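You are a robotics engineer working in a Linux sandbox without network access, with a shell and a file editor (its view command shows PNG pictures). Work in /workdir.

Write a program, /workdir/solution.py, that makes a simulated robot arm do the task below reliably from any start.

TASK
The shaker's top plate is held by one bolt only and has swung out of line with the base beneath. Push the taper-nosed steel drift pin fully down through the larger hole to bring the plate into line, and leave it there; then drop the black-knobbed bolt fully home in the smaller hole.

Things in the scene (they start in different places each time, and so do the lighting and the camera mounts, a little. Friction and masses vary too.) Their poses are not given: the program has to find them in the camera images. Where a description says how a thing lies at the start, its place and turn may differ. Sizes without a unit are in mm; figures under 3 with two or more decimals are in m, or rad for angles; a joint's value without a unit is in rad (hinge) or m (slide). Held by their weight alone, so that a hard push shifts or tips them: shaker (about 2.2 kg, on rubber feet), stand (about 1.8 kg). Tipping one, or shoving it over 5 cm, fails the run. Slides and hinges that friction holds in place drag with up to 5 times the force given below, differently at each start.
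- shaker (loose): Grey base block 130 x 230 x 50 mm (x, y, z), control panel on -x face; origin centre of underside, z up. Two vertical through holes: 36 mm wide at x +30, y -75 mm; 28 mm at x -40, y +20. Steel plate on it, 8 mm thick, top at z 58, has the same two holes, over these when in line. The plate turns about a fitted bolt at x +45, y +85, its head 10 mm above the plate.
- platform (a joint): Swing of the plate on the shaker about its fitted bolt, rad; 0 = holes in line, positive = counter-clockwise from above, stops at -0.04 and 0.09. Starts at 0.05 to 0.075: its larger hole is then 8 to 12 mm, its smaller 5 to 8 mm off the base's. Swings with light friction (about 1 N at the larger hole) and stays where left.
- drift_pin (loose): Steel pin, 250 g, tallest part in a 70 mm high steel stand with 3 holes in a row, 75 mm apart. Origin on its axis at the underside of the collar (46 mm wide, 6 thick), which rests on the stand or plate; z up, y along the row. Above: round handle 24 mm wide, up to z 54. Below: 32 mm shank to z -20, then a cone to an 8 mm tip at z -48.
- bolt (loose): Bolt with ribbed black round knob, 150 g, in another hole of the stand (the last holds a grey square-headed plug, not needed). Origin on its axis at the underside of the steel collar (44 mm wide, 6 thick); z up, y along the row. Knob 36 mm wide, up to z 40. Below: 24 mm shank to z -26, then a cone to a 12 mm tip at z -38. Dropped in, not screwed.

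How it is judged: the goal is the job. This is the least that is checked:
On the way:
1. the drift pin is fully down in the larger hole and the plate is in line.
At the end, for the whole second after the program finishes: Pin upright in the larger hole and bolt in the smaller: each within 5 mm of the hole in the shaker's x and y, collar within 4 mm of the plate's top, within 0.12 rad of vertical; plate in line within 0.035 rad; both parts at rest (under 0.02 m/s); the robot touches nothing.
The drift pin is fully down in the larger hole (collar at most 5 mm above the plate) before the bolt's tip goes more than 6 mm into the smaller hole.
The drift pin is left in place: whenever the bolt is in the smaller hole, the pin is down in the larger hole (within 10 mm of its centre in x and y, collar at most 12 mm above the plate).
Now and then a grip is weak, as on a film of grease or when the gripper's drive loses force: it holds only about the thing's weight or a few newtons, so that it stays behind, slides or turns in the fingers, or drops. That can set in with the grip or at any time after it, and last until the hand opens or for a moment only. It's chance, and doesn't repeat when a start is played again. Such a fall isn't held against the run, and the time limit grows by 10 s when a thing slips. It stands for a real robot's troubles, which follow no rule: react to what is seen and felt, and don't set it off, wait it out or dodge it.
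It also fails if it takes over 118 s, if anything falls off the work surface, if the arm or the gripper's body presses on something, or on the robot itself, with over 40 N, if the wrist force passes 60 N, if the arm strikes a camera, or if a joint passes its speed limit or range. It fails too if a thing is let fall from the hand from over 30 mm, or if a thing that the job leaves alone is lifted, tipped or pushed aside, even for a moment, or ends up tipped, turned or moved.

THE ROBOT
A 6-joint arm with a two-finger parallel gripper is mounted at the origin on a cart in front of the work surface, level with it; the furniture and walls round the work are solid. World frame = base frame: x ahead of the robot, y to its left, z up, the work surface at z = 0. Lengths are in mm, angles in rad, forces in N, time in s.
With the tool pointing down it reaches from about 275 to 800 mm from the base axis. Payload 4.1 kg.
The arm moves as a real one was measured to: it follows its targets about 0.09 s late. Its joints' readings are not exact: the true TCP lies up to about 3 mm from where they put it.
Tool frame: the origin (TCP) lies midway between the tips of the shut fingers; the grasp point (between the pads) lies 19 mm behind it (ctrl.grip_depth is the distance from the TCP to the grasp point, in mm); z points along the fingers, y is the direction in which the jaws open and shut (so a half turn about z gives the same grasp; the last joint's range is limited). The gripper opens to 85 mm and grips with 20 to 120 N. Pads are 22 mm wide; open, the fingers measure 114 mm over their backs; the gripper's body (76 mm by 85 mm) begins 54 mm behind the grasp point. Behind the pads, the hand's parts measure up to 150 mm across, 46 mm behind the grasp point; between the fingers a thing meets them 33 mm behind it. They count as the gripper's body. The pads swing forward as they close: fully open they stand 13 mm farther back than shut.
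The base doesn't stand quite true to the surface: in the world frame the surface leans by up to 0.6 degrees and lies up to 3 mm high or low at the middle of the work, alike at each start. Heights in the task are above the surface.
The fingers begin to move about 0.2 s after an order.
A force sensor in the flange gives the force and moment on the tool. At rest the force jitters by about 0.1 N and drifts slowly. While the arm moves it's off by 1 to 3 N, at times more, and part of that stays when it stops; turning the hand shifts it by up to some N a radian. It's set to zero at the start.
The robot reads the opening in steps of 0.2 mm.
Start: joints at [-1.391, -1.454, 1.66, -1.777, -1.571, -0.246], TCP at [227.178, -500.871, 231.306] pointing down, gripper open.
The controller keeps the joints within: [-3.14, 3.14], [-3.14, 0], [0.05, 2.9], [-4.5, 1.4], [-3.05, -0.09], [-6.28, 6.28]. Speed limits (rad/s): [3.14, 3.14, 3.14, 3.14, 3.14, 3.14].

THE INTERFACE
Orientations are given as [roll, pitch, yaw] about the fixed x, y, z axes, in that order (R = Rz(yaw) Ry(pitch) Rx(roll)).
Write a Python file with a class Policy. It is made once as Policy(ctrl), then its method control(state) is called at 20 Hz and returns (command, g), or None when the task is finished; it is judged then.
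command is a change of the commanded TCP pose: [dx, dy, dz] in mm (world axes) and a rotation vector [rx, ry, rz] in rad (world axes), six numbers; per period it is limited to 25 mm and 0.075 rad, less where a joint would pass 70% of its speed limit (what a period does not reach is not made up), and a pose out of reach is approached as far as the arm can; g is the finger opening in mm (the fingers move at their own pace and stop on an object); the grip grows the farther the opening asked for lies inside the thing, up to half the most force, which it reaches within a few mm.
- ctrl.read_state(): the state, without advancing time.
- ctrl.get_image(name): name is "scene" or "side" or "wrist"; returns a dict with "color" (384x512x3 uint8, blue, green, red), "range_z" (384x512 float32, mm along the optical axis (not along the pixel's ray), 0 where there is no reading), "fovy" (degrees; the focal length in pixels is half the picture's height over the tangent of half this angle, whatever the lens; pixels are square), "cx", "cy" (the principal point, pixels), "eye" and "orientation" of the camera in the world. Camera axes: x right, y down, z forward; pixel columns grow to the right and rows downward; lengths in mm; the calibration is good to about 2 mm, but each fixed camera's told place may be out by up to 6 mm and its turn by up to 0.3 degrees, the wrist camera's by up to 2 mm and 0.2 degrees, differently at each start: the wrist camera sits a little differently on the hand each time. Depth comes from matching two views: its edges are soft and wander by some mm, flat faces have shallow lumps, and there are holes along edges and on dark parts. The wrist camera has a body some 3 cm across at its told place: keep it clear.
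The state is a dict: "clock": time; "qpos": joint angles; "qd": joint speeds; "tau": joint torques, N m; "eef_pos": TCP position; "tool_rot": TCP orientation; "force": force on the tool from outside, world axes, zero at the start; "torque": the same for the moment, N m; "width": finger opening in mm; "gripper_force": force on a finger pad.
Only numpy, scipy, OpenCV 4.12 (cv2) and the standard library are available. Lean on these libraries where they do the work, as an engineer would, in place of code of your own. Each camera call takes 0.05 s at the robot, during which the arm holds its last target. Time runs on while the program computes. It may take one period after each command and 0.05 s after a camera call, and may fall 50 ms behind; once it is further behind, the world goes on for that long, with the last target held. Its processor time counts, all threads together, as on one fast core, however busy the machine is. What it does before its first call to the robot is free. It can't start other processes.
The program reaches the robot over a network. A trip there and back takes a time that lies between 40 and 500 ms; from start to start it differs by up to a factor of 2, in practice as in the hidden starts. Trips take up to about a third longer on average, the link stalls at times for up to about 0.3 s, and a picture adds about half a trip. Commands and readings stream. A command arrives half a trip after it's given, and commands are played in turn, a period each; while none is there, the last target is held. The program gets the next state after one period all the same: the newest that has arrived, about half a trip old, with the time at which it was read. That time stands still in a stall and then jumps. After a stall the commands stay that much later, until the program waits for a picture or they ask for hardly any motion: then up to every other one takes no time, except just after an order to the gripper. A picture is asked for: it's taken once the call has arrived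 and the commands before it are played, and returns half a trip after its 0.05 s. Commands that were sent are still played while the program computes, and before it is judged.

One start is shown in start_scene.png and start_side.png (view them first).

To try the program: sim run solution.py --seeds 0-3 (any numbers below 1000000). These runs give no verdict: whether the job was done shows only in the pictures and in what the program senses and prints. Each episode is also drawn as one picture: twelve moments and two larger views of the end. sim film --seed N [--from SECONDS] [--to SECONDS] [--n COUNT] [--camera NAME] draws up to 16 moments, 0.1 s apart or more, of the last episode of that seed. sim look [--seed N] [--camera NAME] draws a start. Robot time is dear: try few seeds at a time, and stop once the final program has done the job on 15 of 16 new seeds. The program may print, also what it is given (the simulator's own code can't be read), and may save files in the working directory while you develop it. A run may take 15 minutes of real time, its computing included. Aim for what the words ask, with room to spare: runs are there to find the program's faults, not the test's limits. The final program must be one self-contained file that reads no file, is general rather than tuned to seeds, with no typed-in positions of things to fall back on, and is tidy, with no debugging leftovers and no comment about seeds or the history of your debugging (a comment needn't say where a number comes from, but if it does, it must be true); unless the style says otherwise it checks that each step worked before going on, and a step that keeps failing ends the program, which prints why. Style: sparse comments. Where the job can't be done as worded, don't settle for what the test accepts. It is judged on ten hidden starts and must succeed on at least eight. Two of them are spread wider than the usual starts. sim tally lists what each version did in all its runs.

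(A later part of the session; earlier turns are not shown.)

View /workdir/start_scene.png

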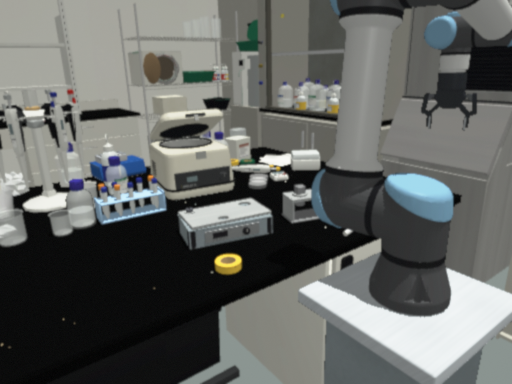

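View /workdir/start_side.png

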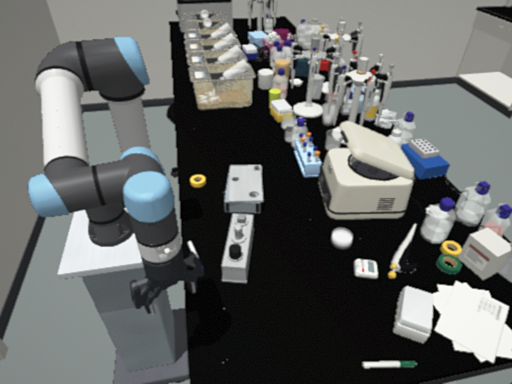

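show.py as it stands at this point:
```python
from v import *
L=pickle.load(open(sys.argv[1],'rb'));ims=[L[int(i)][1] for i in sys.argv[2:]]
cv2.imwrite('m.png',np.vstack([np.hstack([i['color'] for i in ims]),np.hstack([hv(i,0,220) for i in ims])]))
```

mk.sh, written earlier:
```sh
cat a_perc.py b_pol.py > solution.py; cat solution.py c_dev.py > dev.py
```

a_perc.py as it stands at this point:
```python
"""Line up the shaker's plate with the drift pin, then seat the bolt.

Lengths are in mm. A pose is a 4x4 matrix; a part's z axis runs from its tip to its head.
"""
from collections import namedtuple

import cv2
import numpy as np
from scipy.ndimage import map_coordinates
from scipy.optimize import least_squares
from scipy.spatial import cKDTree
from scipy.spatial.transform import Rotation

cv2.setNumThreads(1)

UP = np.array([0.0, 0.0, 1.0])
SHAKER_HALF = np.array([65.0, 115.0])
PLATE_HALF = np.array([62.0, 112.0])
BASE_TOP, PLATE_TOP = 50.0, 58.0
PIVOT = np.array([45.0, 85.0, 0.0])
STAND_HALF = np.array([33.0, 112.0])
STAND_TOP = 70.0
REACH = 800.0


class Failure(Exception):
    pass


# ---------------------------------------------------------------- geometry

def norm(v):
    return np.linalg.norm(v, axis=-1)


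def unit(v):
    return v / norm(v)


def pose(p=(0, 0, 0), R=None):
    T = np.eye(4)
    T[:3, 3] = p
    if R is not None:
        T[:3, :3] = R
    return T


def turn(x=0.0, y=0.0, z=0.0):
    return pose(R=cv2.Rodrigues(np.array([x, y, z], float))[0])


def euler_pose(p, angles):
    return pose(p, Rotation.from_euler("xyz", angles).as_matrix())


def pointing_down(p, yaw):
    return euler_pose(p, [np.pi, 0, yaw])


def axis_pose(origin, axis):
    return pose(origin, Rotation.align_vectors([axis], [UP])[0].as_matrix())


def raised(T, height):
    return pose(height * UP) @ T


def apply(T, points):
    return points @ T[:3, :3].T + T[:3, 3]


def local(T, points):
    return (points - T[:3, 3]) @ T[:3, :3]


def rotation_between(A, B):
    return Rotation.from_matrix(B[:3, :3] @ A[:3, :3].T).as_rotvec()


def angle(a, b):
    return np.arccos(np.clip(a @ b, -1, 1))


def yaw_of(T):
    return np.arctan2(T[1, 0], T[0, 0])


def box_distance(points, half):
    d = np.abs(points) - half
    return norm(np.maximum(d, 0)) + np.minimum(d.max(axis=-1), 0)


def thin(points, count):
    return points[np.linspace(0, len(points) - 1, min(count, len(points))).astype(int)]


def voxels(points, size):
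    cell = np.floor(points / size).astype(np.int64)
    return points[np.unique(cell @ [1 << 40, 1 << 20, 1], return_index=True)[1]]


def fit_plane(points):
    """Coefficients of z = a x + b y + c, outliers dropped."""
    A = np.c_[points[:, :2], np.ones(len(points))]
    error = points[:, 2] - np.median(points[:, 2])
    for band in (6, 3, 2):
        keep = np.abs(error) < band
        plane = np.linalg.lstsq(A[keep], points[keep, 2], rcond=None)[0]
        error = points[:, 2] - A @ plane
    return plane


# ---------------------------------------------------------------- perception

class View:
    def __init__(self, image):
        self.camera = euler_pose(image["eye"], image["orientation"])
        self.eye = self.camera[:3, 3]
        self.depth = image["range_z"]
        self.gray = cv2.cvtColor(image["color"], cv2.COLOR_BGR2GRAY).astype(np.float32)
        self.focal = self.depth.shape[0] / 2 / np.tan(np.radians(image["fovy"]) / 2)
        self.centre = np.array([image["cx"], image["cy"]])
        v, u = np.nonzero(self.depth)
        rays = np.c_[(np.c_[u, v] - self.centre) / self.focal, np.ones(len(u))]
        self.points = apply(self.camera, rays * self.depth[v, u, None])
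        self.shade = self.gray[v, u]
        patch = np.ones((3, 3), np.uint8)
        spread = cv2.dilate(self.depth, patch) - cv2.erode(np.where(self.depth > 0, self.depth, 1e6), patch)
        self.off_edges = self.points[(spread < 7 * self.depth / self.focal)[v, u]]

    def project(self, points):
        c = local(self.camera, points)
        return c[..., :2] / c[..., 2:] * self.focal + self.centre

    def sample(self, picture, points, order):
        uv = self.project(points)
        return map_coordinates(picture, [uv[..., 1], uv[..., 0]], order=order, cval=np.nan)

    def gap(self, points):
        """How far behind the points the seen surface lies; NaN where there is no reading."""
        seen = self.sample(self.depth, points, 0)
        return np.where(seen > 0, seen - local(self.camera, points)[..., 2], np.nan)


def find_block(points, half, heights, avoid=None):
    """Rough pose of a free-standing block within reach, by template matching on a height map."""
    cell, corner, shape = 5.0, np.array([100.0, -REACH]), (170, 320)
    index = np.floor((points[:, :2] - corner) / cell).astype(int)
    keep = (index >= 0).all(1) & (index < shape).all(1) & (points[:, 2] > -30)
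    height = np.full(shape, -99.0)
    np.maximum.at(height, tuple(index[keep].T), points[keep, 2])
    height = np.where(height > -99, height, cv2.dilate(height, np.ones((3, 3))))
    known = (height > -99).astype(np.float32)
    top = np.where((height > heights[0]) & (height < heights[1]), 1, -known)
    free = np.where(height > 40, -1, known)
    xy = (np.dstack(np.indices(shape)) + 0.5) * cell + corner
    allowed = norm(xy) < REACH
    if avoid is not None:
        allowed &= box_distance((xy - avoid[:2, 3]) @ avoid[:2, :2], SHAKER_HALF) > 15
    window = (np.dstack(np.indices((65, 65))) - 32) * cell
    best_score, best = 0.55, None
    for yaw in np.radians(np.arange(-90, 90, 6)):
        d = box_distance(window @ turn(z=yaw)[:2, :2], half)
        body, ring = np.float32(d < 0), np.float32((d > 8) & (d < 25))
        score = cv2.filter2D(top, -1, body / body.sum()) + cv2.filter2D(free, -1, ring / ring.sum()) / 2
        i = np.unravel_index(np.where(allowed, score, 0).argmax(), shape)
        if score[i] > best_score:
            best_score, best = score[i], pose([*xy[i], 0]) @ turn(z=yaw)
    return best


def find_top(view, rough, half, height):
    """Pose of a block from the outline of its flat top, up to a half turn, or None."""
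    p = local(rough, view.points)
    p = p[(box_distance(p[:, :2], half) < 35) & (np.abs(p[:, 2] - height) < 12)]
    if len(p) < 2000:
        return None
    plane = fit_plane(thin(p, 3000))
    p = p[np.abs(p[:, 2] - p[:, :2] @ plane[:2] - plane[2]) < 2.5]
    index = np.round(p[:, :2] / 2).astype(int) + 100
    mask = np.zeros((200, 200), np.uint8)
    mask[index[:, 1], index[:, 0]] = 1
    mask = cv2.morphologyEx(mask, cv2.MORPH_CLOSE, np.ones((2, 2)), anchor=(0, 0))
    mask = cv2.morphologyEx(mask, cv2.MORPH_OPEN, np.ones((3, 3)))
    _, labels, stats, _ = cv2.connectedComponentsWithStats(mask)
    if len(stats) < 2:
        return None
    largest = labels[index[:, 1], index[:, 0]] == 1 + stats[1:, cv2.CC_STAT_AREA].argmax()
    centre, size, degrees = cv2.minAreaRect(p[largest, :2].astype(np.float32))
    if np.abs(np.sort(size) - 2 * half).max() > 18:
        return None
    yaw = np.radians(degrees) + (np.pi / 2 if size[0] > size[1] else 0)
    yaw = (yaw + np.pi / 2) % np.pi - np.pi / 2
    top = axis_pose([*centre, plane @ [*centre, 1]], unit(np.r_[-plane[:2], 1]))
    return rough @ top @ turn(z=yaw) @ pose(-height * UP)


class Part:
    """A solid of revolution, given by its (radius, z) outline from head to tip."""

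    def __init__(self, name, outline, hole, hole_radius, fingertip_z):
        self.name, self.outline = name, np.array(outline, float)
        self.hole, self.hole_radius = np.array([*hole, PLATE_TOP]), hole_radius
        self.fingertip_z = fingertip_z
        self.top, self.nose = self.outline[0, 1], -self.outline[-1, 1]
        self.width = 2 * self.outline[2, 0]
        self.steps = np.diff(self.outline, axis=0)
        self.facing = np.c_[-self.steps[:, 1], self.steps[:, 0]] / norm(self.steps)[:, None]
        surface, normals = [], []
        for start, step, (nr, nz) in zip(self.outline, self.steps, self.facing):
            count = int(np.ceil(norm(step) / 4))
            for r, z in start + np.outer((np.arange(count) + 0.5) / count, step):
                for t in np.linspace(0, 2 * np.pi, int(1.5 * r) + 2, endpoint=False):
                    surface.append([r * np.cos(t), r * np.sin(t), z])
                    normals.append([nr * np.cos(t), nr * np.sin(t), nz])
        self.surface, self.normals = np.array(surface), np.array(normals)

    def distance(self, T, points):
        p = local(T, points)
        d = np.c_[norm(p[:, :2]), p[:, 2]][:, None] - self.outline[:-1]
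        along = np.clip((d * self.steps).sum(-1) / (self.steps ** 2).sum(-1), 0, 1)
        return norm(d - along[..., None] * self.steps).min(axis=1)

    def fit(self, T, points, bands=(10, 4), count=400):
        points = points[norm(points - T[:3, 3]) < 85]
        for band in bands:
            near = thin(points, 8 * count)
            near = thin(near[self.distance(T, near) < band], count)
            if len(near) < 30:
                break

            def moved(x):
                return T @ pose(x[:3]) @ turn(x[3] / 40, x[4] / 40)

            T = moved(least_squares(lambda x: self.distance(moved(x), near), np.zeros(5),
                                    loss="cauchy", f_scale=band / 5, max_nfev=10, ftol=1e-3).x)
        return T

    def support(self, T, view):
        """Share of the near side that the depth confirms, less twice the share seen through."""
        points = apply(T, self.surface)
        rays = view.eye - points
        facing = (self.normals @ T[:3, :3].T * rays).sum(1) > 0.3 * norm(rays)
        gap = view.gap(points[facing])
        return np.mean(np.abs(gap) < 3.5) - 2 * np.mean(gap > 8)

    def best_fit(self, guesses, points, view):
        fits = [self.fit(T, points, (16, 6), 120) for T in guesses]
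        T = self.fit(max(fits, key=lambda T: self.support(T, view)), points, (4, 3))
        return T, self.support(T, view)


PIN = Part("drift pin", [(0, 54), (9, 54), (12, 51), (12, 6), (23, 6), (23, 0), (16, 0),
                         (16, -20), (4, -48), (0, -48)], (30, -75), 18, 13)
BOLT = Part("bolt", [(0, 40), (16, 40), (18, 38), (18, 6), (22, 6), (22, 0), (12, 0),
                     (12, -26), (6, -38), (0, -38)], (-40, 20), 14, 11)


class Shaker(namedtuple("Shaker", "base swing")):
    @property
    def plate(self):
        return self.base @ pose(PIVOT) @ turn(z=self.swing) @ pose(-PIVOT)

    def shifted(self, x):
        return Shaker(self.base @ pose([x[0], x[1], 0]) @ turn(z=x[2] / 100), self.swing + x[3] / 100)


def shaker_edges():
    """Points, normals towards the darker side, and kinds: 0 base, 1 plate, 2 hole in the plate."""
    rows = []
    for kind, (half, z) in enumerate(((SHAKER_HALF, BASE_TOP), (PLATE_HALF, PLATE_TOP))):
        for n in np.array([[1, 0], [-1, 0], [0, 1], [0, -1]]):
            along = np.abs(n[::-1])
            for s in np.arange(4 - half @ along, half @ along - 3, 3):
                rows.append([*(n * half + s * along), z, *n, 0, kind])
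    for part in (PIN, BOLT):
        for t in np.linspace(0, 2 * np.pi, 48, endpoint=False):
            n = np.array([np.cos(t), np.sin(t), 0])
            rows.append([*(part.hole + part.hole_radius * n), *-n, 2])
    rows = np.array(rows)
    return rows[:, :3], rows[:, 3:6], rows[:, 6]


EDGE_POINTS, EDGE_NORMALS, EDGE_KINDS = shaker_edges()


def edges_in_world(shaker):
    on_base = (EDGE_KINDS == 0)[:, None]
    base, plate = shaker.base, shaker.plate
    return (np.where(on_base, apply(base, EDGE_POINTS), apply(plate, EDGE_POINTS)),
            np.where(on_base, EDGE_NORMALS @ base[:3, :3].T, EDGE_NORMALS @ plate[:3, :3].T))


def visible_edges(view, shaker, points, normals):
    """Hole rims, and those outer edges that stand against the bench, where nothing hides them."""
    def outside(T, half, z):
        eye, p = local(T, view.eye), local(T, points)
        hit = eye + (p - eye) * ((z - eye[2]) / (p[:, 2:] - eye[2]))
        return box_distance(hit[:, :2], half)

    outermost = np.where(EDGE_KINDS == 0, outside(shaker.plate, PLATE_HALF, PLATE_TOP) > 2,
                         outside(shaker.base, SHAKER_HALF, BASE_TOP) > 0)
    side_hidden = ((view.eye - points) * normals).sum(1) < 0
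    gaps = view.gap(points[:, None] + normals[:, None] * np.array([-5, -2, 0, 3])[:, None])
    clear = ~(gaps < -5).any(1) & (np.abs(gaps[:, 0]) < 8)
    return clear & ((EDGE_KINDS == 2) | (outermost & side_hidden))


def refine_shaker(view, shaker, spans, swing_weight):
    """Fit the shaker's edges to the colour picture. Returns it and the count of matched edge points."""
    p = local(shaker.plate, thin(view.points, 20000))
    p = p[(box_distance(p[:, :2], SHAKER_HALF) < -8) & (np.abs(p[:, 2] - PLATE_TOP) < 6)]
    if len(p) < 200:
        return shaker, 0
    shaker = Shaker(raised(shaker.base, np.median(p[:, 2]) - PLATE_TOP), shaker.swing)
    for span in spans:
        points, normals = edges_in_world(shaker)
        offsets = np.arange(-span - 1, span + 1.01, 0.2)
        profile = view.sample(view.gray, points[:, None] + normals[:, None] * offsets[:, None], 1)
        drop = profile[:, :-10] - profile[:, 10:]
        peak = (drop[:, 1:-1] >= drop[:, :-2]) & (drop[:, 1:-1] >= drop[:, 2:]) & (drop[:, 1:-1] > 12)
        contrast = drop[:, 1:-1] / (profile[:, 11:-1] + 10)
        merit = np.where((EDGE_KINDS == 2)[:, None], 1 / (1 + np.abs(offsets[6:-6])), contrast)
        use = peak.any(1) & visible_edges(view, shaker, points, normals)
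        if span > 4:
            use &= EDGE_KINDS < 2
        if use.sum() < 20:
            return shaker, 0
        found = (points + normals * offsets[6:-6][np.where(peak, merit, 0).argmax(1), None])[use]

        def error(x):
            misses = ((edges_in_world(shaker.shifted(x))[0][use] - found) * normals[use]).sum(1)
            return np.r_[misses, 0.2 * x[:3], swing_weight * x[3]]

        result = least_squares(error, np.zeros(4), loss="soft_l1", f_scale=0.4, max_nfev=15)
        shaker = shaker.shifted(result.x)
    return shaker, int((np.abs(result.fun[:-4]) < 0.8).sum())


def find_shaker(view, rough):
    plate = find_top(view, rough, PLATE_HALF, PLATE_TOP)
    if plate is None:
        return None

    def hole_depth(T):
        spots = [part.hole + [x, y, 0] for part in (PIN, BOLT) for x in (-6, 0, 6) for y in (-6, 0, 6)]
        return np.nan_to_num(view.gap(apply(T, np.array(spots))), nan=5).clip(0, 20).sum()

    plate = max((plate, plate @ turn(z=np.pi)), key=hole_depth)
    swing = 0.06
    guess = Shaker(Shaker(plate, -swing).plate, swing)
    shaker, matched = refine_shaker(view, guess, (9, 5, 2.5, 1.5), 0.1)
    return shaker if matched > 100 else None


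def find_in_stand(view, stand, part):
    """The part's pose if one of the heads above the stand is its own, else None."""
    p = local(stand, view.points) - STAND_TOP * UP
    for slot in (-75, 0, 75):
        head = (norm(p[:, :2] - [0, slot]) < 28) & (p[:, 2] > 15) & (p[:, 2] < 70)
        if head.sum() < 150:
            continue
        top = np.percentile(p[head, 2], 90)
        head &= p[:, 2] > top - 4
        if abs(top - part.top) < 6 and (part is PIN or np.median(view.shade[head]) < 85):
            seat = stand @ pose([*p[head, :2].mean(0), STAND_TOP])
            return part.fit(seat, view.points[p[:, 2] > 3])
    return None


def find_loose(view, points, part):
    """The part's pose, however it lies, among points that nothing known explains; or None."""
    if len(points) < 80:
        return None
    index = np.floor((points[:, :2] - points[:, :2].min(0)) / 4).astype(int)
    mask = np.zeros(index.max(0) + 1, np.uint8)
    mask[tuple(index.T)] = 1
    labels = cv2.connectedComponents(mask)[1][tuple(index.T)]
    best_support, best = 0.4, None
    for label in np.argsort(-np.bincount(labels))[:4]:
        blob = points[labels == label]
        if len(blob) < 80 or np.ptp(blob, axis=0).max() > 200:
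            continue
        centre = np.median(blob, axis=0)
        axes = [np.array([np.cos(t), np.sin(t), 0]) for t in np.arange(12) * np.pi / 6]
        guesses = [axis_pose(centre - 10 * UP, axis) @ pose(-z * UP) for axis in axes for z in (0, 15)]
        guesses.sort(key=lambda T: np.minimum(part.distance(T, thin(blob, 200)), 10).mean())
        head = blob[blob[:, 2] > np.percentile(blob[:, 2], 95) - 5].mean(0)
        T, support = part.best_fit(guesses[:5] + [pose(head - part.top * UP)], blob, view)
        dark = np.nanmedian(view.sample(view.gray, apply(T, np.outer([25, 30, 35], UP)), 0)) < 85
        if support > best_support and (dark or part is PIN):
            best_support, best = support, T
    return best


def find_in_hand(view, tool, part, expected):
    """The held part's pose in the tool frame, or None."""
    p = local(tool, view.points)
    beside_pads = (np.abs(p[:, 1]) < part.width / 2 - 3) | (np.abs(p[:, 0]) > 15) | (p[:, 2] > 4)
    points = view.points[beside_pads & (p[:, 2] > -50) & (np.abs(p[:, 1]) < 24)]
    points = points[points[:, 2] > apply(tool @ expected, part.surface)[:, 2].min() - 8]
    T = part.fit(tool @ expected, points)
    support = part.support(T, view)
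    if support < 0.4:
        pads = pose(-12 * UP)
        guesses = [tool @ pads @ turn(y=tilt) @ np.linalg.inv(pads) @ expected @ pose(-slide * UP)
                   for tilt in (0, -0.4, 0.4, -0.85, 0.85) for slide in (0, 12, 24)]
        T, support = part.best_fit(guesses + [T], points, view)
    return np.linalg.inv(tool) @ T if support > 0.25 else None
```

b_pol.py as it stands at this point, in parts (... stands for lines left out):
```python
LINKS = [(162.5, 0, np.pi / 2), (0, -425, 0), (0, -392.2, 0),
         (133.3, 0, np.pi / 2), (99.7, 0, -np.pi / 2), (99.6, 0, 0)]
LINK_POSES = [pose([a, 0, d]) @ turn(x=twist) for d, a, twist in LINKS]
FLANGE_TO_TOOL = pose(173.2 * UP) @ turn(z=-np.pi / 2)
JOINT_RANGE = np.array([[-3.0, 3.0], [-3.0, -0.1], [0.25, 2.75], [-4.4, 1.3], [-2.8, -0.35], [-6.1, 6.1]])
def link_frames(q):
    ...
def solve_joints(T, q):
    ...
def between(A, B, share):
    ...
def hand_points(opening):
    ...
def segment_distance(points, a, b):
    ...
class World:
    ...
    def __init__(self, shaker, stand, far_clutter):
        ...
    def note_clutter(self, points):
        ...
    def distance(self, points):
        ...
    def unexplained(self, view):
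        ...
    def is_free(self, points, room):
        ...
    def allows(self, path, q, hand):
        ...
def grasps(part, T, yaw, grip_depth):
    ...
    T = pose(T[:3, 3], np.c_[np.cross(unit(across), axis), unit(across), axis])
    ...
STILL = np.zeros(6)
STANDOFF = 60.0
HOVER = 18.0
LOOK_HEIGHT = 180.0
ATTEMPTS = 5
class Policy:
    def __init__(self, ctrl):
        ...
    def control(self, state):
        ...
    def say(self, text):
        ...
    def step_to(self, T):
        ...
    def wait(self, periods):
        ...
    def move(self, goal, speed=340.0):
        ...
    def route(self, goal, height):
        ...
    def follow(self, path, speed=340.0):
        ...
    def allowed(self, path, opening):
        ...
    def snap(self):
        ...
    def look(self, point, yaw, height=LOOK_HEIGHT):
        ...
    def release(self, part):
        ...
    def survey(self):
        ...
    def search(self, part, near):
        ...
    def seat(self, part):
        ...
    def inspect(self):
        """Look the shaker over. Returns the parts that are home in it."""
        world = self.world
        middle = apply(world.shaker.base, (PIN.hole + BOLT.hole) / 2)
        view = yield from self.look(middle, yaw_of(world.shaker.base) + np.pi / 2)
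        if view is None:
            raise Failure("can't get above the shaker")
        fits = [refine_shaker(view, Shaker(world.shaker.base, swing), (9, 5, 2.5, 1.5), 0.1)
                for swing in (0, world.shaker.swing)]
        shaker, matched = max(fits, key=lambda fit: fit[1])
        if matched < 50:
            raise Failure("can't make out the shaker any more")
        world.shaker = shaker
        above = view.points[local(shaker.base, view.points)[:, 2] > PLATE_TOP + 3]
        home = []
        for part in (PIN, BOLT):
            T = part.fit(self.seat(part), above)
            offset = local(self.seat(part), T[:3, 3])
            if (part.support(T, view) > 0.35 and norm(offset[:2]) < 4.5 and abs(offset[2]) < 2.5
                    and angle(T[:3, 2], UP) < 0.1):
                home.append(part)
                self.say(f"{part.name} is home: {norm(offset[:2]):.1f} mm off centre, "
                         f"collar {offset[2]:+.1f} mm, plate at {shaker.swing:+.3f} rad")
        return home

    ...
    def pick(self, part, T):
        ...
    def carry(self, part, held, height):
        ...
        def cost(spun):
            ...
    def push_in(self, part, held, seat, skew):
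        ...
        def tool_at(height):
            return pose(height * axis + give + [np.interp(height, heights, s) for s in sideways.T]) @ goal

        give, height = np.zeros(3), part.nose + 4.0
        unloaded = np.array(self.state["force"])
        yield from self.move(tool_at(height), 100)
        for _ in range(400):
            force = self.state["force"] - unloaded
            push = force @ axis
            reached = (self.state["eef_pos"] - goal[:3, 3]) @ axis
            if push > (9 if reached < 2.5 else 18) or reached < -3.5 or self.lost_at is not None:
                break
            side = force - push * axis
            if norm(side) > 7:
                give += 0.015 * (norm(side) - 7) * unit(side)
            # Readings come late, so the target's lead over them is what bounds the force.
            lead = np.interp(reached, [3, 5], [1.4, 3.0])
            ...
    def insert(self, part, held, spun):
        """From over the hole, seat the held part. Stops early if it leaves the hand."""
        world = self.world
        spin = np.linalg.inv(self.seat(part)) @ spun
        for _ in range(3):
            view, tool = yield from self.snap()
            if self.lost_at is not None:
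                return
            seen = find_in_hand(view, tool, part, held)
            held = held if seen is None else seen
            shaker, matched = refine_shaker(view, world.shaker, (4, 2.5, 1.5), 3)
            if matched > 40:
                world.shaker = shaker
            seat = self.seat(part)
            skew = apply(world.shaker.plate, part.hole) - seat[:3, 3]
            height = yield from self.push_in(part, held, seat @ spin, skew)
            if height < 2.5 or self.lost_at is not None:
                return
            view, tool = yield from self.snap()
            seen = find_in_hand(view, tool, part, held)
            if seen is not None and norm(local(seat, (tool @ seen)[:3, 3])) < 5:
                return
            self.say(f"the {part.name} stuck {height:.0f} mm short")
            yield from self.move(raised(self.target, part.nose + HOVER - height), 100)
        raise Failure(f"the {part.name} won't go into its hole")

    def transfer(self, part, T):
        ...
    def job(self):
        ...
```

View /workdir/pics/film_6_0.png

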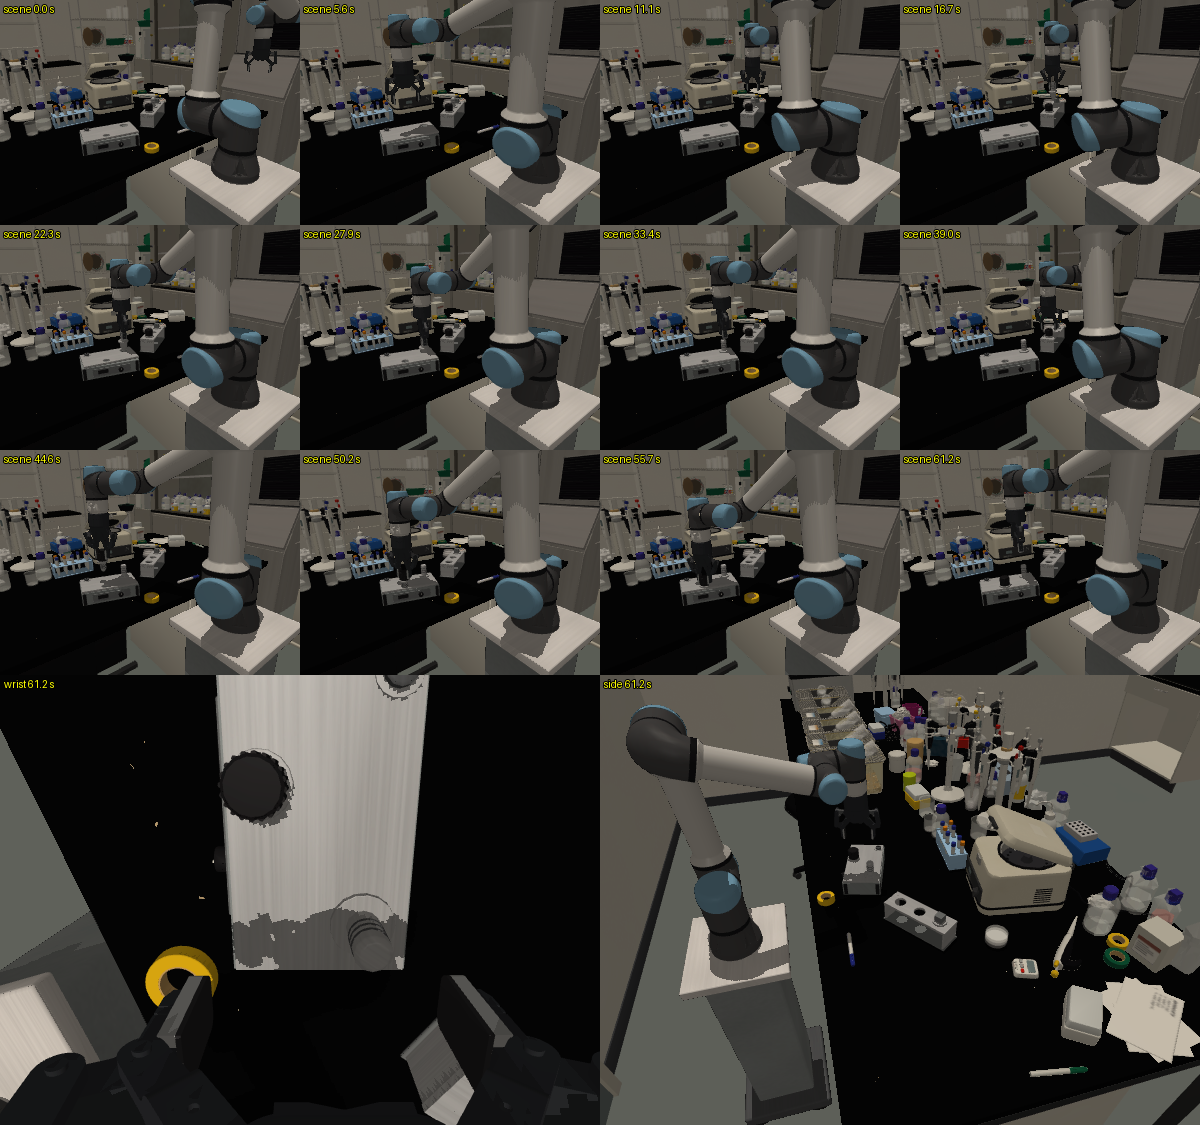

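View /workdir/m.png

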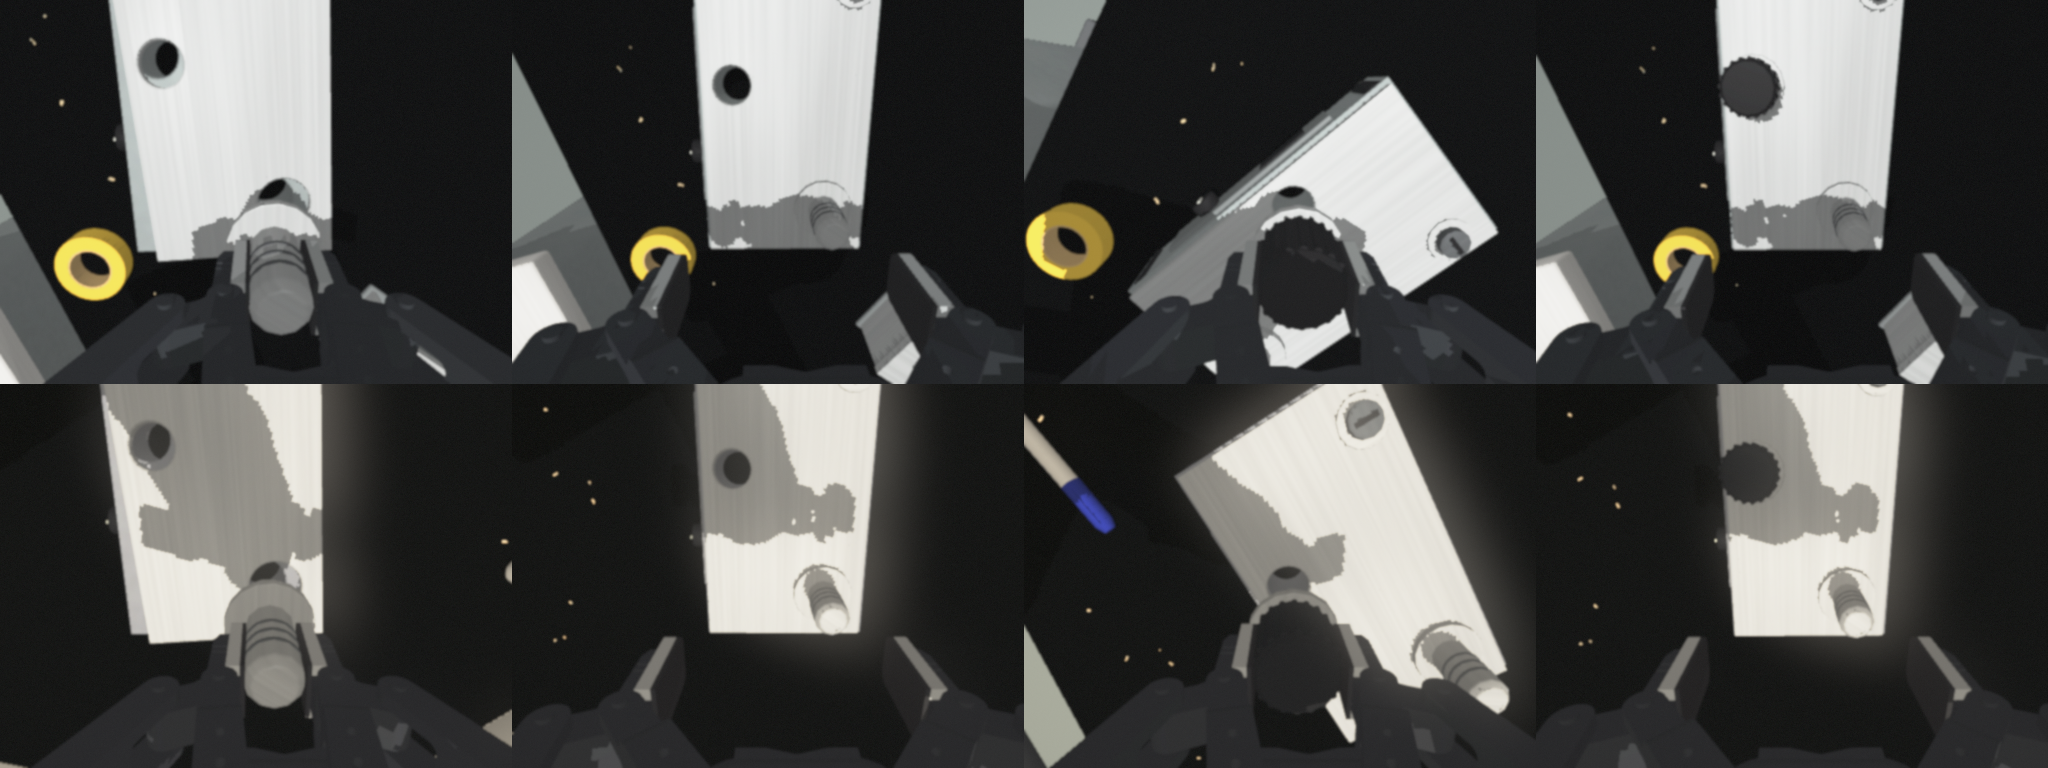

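```bash
cd /workdir; cat > ed.py <<'E'
def edit(f,*pairs):
    s=open(f).read()
    for a,b in pairs:
        assert s.count(a)==1,(s.count(a),a)
        s=s.replace(a,b)
    open(f,'w').write(s)
E
python3 - <<'E'
from ed import edit
edit('a_perc.py',("PLATE_HALF, PLATE_TOP) > 2,","PLATE_HALF, PLATE_TOP) > 0,"))
edit('b_pol.py',("(4, 2.5, 1.5), 3)","(7, 2.5, 1.5), 3)"),
("lead = np.interp(reached, [3, 5], [1.4, 3.0])","lead = np.clip(reached + 1.2, 1.4, 3.3)"),
("if matched < 50:","if matched < 30:"),("< 0.028","< 0.03"))
E
cat > c_drop.py <<'E'
_Q=Policy
class Policy(_Q):
    n=0;k=None
    def carry(s,part,*a):
        if part.name==WHO and s.k is None: s.k=0;s.p0=s.target[:3,3].copy();s.D=norm((s.seat(part)[:3,3]-s.p0)[:2])
        return (yield from super().carry(part,*a))
    def control(s,st):
        r=super().control(st)
        if r and s.k is not None and s.k<6 and (s.k or norm((s.target[:3,3]-s.p0)[:2])>FR*s.D):
            s.k+=1;return r[0],r[1]+18
        return r
E
cat > drop.sh <<'E'
sh mk.sh; (cat dev.py; echo "WHO='$1';FR=$2"; cat c_drop.py) > drop.py; sim run drop.py --seeds $3
E
sh drop.sh 'drift pin' 0.5 3; sh drop.sh bolt 0.45 4
```

```text
seed 3: ran (106.01 s, 1.91 s of it while the program computed)
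  peaks (forces smoothed over 0.04 s; joint_speed as a share of its limit): {'wrist_N': 14.94, 'joint_speed': 0.37}
  printed:
       shaker d [ 1.45 -0.37  0.05] 0.0637 214
      4.2 s  plate is 0.064 rad out of line
       grip 12.78 22.610000000000003 58.5 [520.13  31.62  85.92]
       inhand (array([ 0.03, -1.15, 13.79]), array([ 0.01,  0.01, -1.  ]), 'exp', array([ 0.,  0., 13.]), np.float64(0.5))
       grip 17.12 26.180000000000003 0.0 [ 558.19 -191.68  192.21]
     20.6 s  the drift pin slipped out of the hand
     26.2 s  found the drift pin, 1.86 rad from upright
       grip 32.91 21.76 59.4 [ 590.66 -327.45   71.49]
       grip 33.04 23.46 11.5 [ 590.62 -327.47   71.41]
       grip 33.52 21.59 62.4 [ 590.56 -327.44   75.44]
       inhand (array([22.91, -1.16,  6.39]), array([-0.87,  0.01, -0.49]), 'exp', array([23.88, -0.  ,  3.14]), np.float64(0.81))
       inhand (array([23.07, -0.82,  6.19]), array([-0.87, -0.  , -0.49]), 'exp', array([22.91, -1.16,  6.39]), np.float64(0.79))
       shaker d [-2.87  0.22 -1.1 ] 0.0636 76
       push 40.2 51.0 h -0.96 side 9.1 z 12.1
       shaker d [ 0.33 -1.32  1.08] -0.001 61
       shaker d [ 0.72 -0.42  1.05] 0.0068 70
     56.1 s  drift pin is home: 1.2 mm off centre, collar +0.1 mm, plate at +0.007 rad
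       grip 62.27 35.36 15.9 [536.99 181.7   84.02]
       grip 62.64 33.32 59.7 [536.41 181.61  99.4 ]
       inhand (array([ 0.37, -1.27, 23.99]), array([ 0., -0., -1.]), 'exp', array([-0., -0., 11.]), np.float64(0.68))
     63.7 s  the bolt is sliding; setting it back for a new grip
       push 63.7 71.8 h -0.29 side 3.9 z 14.4
     79.5 s  found the bolt, 0.01 rad from upright
       inhand (array([ 0.44, -0.57, 11.82]), array([ 0.  , -0.01, -1.  ]), 'exp', array([ 0.,  0., 11.]), np.float64(0.64))
       inhand (array([ 0.4 , -0.86, 11.84]), array([ 0.  , -0.01, -1.  ]), 'exp', array([ 0.44, -0.57, 11.82]), np.float64(0.51))
       shaker d [-0.52  0.11 -0.3 ] 0.0058 79
       push 91.9 100.7 h -0.49 side 3.5 z 11.2
       shaker d [ 0.08 -0.76  0.34] 0.0109 55
       shaker d [ 0.56 -0.97  0.35] 0.0057 52
    104.3 s  drift pin is home: 0.4 mm off centre, collar +0.0 mm, plate at +0.011 rad
    104.3 s  bolt is home: 0.8 mm off centre, collar -0.2 mm, plate at +0.011 rad
    104.3 s  done
        d/r6.pk 21
seed 3 drawn, picture: /workdir/pics/film_7_3.png
1 run
seed 4: ran (101.21 s, 4.51 s of it while the program computed)
  peaks (forces smoothed over 0.04 s; joint_speed as a share of its limit): {'wrist_N': 15.32, 'joint_speed': 0.31}
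  printed:
    /workdir/drop.py:390: RuntimeWarning: All-NaN slice encountered
      dark = np.nanmedian(view.sample(view.gray, apply(T, np.outer([25, 30, 35], UP)), 0)) < 85
       shaker d [ 1.14 -0.3   0.04] 0.0667 234
      5.5 s  plate is 0.067 rad out of line
       grip 13.93 22.610000000000003 59.2 [ 647.39 -227.78   84.19]
       grip 14.11 23.12 31.3 [ 647.37 -227.79   84.15]
       grip 14.16 23.630000000000003 11.5 [ 647.35 -227.75   84.06]
     17.3 s  the drift pin slipped out of the hand
     23.0 s  found the drift pin, 0.02 rad from upright
       grip 29.02 22.610000000000003 59.0 [ 646.39 -227.51   84.3 ]
       inhand (array([ 0.11, -0.85, 13.53]), array([ 0., -0., -1.]), 'exp', array([ 0., -0., 13.]), np.float64(0.55))
       inhand (array([ 0.27, -1.74, 13.53]), array([-0.  ,  0.01, -1.  ]), 'exp', array([ 0.11, -0.85, 13.53]), np.float64(0.57))
       shaker d [-2.36 -0.67  0.01] 0.0659 165
       push 34.5 44.8 h -0.52 side 3.7 z 13.7
       shaker d [0.19 0.19 0.04] 0.0056 100
       shaker d [-0.16  0.52  0.01] 0.0116 119
     48.3 s  drift pin is home: 0.7 mm off centre, collar -0.1 mm, plate at +0.012 rad
       inhand (array([-0.02, -1.08, 11.64]), array([-0.01,  0.  , -1.  ]), 'exp', array([-0.,  0., 11.]), np.float64(0.61))
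       grip 56.52 40.970000000000006 0.0 [582.11  21.48 178.06]
     59.7 s  the bolt slipped out of the hand
    Stopped: can't find the bolt
        d/r7.pk 28
seed 4 drawn, picture: /workdir/pics/film_8_4.png
1 run
```

View /workdir/pics/film_8_4.png

```bash
cd /workdir; python3 show.py d/r7.pk 15 16 17 18; cp m.png m0.png;  python3 show.py d/r6.pk 7 8 9 11
```

View /workdir/m0.png

View /workdir/m.png

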